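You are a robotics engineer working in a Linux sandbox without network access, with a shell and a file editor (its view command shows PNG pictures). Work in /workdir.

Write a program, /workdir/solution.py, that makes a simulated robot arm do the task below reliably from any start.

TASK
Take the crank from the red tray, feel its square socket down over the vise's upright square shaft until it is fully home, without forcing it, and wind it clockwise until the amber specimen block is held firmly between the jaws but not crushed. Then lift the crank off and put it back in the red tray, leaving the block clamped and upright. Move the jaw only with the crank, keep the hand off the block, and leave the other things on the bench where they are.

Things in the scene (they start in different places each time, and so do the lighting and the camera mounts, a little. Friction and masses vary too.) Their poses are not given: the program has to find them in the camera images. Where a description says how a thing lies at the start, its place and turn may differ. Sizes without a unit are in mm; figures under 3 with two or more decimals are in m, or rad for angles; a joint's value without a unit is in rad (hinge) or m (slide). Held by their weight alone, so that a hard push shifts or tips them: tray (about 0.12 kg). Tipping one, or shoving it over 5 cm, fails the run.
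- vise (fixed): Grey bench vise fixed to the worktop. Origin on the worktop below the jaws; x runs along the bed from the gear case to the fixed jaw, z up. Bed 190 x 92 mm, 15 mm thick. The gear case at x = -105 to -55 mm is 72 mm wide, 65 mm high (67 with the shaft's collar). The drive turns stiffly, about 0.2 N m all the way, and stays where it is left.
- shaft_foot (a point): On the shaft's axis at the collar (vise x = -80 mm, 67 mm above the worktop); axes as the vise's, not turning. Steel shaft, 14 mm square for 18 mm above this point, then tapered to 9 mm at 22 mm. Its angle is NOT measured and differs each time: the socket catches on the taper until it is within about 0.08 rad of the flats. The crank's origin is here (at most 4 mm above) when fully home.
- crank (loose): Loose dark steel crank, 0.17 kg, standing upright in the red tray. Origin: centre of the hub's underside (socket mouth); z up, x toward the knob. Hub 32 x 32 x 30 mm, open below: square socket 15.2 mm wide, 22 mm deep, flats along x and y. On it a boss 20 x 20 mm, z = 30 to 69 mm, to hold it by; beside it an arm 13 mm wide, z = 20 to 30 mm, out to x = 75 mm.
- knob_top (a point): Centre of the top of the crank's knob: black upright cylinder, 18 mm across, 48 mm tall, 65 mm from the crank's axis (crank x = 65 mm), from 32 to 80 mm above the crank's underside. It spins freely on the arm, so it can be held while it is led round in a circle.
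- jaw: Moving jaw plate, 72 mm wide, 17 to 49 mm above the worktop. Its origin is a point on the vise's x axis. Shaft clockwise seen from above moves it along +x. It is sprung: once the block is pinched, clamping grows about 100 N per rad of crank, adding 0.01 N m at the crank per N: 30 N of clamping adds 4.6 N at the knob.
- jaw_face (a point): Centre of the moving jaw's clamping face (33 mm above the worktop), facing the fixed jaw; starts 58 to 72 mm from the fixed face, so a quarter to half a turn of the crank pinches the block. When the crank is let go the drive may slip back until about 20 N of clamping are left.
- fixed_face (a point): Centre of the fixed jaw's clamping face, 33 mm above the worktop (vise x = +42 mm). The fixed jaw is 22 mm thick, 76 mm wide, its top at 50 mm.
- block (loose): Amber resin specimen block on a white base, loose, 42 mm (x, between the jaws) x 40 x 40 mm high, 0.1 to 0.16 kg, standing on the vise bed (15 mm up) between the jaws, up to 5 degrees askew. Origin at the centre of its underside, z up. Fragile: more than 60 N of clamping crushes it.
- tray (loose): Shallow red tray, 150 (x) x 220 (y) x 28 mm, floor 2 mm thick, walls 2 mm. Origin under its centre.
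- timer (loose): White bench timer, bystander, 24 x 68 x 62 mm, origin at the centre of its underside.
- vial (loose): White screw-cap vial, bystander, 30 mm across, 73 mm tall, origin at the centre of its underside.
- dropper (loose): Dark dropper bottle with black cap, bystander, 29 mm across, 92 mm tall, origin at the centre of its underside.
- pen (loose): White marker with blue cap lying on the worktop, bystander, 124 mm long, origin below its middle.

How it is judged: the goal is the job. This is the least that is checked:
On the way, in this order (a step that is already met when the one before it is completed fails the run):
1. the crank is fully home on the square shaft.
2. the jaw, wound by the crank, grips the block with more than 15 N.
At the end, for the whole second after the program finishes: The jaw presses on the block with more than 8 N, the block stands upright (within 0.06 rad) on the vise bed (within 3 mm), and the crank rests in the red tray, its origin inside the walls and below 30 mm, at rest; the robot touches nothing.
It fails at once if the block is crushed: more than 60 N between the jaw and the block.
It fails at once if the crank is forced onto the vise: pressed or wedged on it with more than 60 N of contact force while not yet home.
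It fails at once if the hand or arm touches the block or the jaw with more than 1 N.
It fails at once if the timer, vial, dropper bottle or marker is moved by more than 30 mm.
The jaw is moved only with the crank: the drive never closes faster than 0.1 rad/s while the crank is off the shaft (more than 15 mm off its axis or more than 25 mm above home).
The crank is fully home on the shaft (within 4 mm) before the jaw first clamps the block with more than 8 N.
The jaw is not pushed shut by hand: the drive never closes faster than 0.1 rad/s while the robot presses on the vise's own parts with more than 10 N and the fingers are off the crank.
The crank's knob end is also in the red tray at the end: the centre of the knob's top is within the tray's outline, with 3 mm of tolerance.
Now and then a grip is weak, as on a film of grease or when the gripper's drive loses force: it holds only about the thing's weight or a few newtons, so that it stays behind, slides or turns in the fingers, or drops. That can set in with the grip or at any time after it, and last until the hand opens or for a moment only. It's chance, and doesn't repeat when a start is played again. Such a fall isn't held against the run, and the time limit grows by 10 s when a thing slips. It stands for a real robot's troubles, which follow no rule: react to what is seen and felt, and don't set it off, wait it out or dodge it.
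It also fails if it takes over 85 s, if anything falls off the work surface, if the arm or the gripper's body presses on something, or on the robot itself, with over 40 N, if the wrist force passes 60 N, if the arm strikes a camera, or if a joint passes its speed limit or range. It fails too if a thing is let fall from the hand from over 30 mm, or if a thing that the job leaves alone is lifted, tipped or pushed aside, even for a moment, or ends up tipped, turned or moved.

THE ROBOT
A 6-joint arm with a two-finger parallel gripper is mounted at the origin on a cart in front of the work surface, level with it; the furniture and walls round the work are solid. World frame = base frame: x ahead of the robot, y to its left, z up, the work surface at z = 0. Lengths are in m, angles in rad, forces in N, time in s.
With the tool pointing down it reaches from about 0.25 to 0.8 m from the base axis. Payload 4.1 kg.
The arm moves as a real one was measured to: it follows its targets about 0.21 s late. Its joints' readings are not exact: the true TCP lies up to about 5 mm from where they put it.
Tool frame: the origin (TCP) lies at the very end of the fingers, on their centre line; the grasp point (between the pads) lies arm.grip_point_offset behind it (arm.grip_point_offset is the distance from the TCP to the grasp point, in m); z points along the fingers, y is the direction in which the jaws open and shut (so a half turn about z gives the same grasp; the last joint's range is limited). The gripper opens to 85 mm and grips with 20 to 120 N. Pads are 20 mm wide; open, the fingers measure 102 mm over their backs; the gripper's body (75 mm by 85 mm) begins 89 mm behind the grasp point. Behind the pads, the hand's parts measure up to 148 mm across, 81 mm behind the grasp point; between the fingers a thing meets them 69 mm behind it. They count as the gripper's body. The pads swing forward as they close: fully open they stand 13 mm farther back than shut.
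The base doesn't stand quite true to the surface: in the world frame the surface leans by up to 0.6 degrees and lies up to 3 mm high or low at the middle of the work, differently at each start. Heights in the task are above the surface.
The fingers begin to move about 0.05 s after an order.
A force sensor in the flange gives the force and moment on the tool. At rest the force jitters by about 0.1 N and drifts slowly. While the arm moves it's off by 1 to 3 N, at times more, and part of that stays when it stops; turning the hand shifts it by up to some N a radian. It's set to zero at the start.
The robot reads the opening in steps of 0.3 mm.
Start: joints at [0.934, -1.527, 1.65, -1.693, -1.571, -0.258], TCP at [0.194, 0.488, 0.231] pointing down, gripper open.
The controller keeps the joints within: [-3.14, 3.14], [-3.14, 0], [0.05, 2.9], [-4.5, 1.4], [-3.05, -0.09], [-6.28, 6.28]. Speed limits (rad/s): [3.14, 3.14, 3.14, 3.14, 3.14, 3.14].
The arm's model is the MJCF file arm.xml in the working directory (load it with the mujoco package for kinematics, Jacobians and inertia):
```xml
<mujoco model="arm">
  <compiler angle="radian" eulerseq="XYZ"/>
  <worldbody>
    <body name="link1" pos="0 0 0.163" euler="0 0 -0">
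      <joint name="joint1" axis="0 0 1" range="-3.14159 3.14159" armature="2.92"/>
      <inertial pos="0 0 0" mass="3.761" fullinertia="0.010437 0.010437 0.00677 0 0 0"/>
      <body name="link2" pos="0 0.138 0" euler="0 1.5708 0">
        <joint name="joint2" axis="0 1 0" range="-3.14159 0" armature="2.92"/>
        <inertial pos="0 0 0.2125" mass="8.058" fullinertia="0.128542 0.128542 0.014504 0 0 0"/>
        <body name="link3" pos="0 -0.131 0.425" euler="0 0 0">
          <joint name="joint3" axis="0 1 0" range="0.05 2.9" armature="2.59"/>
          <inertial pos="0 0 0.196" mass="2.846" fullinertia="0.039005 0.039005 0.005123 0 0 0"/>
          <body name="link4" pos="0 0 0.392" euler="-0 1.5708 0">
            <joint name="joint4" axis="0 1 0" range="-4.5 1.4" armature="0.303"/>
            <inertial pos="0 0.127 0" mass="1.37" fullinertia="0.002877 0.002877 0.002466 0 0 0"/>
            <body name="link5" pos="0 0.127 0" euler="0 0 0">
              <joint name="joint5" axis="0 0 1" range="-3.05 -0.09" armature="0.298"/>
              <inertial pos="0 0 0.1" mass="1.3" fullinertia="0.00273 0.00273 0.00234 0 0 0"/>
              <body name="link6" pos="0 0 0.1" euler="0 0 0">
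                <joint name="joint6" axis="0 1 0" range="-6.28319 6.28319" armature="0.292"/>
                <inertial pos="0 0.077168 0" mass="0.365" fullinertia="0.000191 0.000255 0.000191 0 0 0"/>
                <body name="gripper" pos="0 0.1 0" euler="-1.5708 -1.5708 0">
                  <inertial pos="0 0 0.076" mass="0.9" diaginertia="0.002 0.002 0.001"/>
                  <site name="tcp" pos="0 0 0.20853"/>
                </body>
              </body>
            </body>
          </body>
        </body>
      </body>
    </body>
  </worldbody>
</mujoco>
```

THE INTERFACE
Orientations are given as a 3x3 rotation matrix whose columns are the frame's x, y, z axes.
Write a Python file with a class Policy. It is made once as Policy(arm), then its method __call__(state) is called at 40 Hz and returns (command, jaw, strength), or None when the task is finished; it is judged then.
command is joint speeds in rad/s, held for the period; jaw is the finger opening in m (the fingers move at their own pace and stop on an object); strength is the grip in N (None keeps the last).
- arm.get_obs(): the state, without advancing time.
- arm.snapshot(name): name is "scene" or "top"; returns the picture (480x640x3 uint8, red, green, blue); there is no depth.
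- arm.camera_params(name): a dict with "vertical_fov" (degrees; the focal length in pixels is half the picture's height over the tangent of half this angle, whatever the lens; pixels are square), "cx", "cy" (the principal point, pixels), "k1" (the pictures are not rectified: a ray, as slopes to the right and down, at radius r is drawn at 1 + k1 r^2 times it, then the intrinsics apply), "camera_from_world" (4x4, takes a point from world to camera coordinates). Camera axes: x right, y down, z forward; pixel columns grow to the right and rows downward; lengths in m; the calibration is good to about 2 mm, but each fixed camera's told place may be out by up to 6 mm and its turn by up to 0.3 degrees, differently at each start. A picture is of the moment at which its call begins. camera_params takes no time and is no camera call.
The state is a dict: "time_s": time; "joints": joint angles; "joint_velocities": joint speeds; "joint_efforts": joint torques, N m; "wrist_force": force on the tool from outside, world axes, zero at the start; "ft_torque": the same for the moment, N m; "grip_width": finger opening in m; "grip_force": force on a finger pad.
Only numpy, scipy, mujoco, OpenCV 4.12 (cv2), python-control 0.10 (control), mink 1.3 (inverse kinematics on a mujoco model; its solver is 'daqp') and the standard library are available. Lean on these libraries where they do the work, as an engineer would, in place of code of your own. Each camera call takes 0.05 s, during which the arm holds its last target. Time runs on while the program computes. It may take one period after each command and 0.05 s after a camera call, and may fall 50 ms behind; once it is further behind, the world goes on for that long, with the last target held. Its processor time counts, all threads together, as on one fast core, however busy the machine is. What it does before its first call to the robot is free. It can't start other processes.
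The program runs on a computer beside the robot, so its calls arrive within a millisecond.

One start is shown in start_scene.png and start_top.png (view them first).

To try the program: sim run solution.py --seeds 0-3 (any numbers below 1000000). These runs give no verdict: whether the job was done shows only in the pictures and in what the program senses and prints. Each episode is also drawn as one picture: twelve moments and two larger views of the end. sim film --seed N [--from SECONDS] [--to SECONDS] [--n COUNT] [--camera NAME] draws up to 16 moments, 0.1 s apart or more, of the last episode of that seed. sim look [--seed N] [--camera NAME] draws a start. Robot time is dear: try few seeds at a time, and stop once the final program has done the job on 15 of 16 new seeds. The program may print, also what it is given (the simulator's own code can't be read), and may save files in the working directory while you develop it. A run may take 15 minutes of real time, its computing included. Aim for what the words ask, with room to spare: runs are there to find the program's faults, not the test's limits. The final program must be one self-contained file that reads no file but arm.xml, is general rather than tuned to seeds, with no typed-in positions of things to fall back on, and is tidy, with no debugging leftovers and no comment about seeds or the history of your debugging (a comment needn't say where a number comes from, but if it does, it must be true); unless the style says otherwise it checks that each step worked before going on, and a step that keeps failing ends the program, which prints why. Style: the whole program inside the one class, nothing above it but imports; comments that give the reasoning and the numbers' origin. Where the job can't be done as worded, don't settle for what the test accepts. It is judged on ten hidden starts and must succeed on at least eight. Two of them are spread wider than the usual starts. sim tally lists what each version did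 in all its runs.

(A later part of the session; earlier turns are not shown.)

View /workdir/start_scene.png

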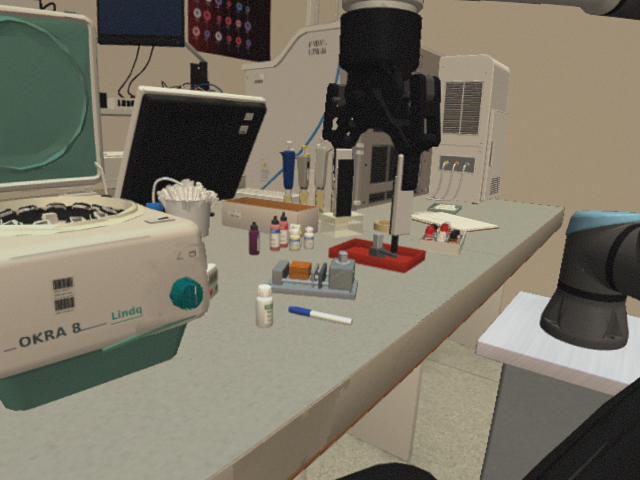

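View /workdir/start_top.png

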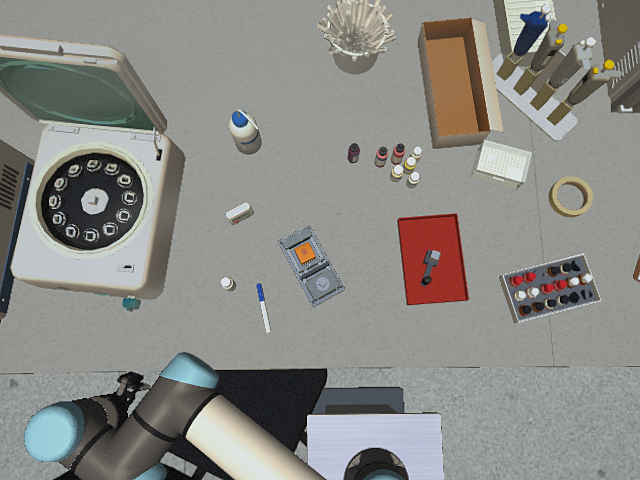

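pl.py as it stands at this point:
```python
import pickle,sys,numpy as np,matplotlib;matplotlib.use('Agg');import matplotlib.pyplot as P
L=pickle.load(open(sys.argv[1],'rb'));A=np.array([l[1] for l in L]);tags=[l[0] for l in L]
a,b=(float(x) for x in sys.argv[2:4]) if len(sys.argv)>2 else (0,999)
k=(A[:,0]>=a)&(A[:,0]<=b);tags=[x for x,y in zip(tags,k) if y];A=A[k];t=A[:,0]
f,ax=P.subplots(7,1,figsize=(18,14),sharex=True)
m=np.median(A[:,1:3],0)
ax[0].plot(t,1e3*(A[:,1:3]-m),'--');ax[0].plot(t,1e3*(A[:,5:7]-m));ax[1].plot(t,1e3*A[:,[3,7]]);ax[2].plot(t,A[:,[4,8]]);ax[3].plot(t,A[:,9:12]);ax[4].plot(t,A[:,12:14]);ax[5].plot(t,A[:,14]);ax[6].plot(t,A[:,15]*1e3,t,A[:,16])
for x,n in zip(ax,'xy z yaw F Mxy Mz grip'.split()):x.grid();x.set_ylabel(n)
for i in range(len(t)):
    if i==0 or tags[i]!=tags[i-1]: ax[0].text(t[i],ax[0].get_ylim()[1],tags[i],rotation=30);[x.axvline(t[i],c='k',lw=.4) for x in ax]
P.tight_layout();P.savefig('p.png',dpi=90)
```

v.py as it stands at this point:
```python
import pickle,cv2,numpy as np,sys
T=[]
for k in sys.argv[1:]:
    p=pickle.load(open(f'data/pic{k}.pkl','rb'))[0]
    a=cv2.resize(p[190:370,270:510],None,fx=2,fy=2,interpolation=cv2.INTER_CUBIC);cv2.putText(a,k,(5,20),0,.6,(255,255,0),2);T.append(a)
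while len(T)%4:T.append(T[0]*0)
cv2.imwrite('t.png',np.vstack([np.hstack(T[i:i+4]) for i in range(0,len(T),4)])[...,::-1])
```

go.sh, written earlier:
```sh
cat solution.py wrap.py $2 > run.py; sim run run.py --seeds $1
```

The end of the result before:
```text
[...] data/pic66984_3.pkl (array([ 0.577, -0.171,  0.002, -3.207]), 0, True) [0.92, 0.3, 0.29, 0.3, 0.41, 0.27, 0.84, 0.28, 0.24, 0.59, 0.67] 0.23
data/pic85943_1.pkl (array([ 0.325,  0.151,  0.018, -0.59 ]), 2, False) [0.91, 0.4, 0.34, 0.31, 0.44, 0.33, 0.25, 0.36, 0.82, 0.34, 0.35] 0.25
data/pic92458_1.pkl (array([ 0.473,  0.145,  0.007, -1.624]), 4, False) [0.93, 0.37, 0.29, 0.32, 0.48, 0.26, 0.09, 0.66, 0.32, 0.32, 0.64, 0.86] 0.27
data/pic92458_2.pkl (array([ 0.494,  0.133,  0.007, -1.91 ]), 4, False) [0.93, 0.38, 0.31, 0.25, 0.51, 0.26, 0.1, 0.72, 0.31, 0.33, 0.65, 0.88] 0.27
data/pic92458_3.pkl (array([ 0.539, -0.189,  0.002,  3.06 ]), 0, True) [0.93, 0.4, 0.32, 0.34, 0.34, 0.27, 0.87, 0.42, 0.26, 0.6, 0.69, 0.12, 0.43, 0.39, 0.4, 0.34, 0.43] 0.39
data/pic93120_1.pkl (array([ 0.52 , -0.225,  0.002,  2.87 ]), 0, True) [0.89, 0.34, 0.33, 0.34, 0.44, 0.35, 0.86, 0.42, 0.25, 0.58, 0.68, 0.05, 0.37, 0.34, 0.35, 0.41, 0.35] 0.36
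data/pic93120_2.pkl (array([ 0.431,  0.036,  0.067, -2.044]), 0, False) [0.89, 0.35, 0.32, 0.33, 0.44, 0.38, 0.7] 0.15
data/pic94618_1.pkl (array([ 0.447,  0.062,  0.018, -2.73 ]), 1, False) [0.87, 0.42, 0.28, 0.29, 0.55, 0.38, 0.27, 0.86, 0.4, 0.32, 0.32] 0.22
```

```bash
cd /workdir; sh go.sh 14-18 drop.py | grep -v "drawn"; sh go.sh 20-21 drop.py
```

```text
seed 14: ran (80.92 s, 0.14 s of it while the program computed)
  peaks (forces smoothed over 0.04 s; joint_speed as a share of its limit): {'wrist_N': 13.64, 'joint_speed': 0.63}
  printed:
           seen (array([ 0.593, -0.129,  0.002,  2.909]), (0, 0)) [0.91, 0.84]
    log 85943
      9.4 s  shaft felt [ -2.5 -11.4  -1.9] mm from where it was seen
    drop at 0.8964990593988622
     19.4 s  the crank fell before it was on the shaft; looking for it
           seen (array([0.41 , 0.055, 0.018, 1.237]), (-1.5707963267948966, 0)) [0.26, 0.41, 0.86, 0.28, 0.36]
     66.3 s  the crank is home
     70.5 s  wound 2.50 rad, clamping about 33 N
     79.6 s  done: the block is clamped and the crank was set down in the tray
seed 15: ran (61.36 s, 0.33 s of it while the program computed)
  peaks (forces smoothed over 0.04 s; joint_speed as a share of its limit): {'wrist_N': 13.76, 'joint_speed': 0.69}
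  printed:
           seen (array([ 0.58 , -0.178,  0.002,  3.   ]), (0, 0)) [0.93, 0.86]
    log 92458
     10.2 s  shaft felt [-3.6 -4.2 -4.7] mm from where it was seen
    drop at 0.8441688860798813
     20.4 s  the crank fell before it was on the shaft; looking for it
           seen (array([ 0.279,  0.265,  0.002, -1.184]), (0, 0)) [0.83, 0.4, 0.38, 0.79, 0.73]
     43.7 s  the crank is home
     48.4 s  wound 2.60 rad, clamping about 33 N
           seen (array([ 0.538, -0.192,  0.002, -3.077]), (0, 0)) [0.86, 0.44, 0.24, 0.53, 0.66, 0.12, 0.38, 0.38, 0.39, 0.34, 0.43]
     59.8 s  done: the block is clamped and the crank is seen in the tray
seed 16: ran (88.87 s, 0.12 s of it while the program computed)
  peaks (forces smoothed over 0.04 s; joint_speed as a share of its limit): {'wrist_N': 16.9, 'joint_speed': 0.75}
  printed:
           seen (array([ 0.573, -0.212,  0.002,  3.028]), (0, 0)) [0.87, 0.83]
    log 94618
     10.3 s  shaft felt [0.9 2.9 1.2] mm from where it was seen
     18.9 s  weak grip on lifting; gripping again
    drop at 0.6308734623416791
     23.9 s  the crank fell on the way to the vise; looking for it
           seen (array([ 0.455,  0.033,  0.018, -2.957]), (1.5707963267948966, 0)) [0.27, 0.84, 0.4, 0.32, 0.6]
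     71.3 s  the crank may have slid in the fingers; checking its height
     73.7 s  the crank is home
     78.7 s  wound 2.58 rad, clamping about 35 N
     87.6 s  done: the block is clamped and the crank was set down in the tray
seed 17: ran (75.87 s, 0.32 s of it while the program computed)
  peaks (forces smoothed over 0.04 s; joint_speed as a share of its limit): {'wrist_N': 19.93, 'joint_speed': 0.65}
  printed:
           seen (array([ 0.497, -0.199,  0.002,  2.894]), (0, 0)) [0.89, 0.85]
    log 93120
     10.2 s  shaft felt [ 1.1 -5.8 -1. ] mm from where it was seen
    drop at 0.4220830832211873
     20.0 s  the crank fell on the way to the vise; looking for it
           seen (array([ 0.387, -0.033,  0.007,  2.792]), (0, np.float64(0.3268266529299407))) [0.74, 0.31, 0.33, 0.67, 0.88]
     57.2 s  the crank is home
     63.1 s  wound 3.07 rad, clamping about 34 N
           seen (array([ 0.463, -0.21 ,  0.002, -0.25 ]), (0, 0)) [0.84, 0.32, 0.3, 0.34, 0.7, 0.04, 0.36, 0.33, 0.34, 0.38, 0.34]
     74.3 s  done: the block is clamped and the crank is seen in the tray
seed 18: ran (72.28 s, 0.45 s of it while the program computed)
  peaks (forces smoothed over 0.04 s; joint_speed as a share of its limit): {'wrist_N': 18.03, 'joint_speed': 0.69}
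  printed:
           seen (array([ 0.512, -0.148,  0.002, -2.719]), (0, 0)) [0.92, 0.83]
    log 57596
      9.1 s  shaft felt [-5.1 -6.  -0.3] mm from where it was seen
    drop at 0.2357377004370278
     20.0 s  the crank fell on the way to the vise; looking for it
           seen (array([ 0.495, -0.144,  0.007, -3.057]), (0, np.float64(0.3268266529299407))) [0.7, 0.28, 0.46, 0.54, 0.82, 0.12, 0.18, 0.17, 0.2, 0.12]
     55.0 s  the crank is home
     58.9 s  wound 2.05 rad, clamping about 33 N
           seen (array([ 0.489, -0.161,  0.002,  0.27 ]), (0, 0)) [0.09, 0.42, 0.3, 0.31, 0.51, 0.38, 0.81, 0.51, 0.41, 0.32, 0.64, 0.11, 0.17, 0.17, 0.19, 0.12]
     70.7 s  done: the block is clamped and the crank is seen in the tray
5 run
seed 20: ran (82.28 s, 0.11 s of it while the program computed)
  peaks (forces smoothed over 0.04 s; joint_speed as a share of its limit): {'wrist_N': 15.19, 'joint_speed': 0.65}
  printed:
           seen (array([ 0.501, -0.156,  0.002, -2.992]), (0, 0)) [0.8, 0.84]
    log 24695
     10.3 s  shaft felt [-3.   3.  -1.3] mm from where it was seen
    drop at 1.1922887632172827
     20.8 s  the crank fell before it was on the shaft; looking for it
           seen (array([ 0.397,  0.172,  0.018, -1.517]), (1.5707963267948966, 0)) [0.25, 0.81, 0.4, 0.32, 0.35]
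     67.0 s  the crank is home
     71.6 s  wound 2.76 rad, clamping about 33 N
     81.0 s  done: the block is clamped and the crank was set down in the tray
seed 21: ran (80.34 s, 0.12 s of it while the program computed)
  peaks (forces smoothed over 0.04 s; joint_speed as a share of its limit): {'wrist_N': 17.14, 'joint_speed': 0.73}
  printed:
           seen (array([ 0.471, -0.198,  0.002, -3.186]), (0, 0)) [0.88, 0.85]
    log 18964
      8.7 s  shaft felt [-9.2 -6.4  1.2] mm from where it was seen
    drop at 0.07289738964545411
     19.5 s  the crank fell on the way to the vise; looking for it
           seen (array([ 0.442, -0.183,  0.018, -2.678]), (1.5707963267948966, 0)) [0.6, 0.83, 0.4, 0.23, 0.32]
     65.4 s  the crank is home
     70.1 s  wound 2.70 rad, clamping about 34 N
     79.0 s  done: the block is clamped and the crank was set down in the tray
seed 20 drawn, picture: /workdir/pics/film_47_20.png
seed 21 drawn, picture: /workdir/pics/film_47_21.png
2 run
```

```bash
cd /workdir; python pl.py data/log94618.pkl 12 90; python v.py 57596_1 57596_2 92458_1 93120_2
```

View /workdir/pics/film_47_21.png

View /workdir/p.png

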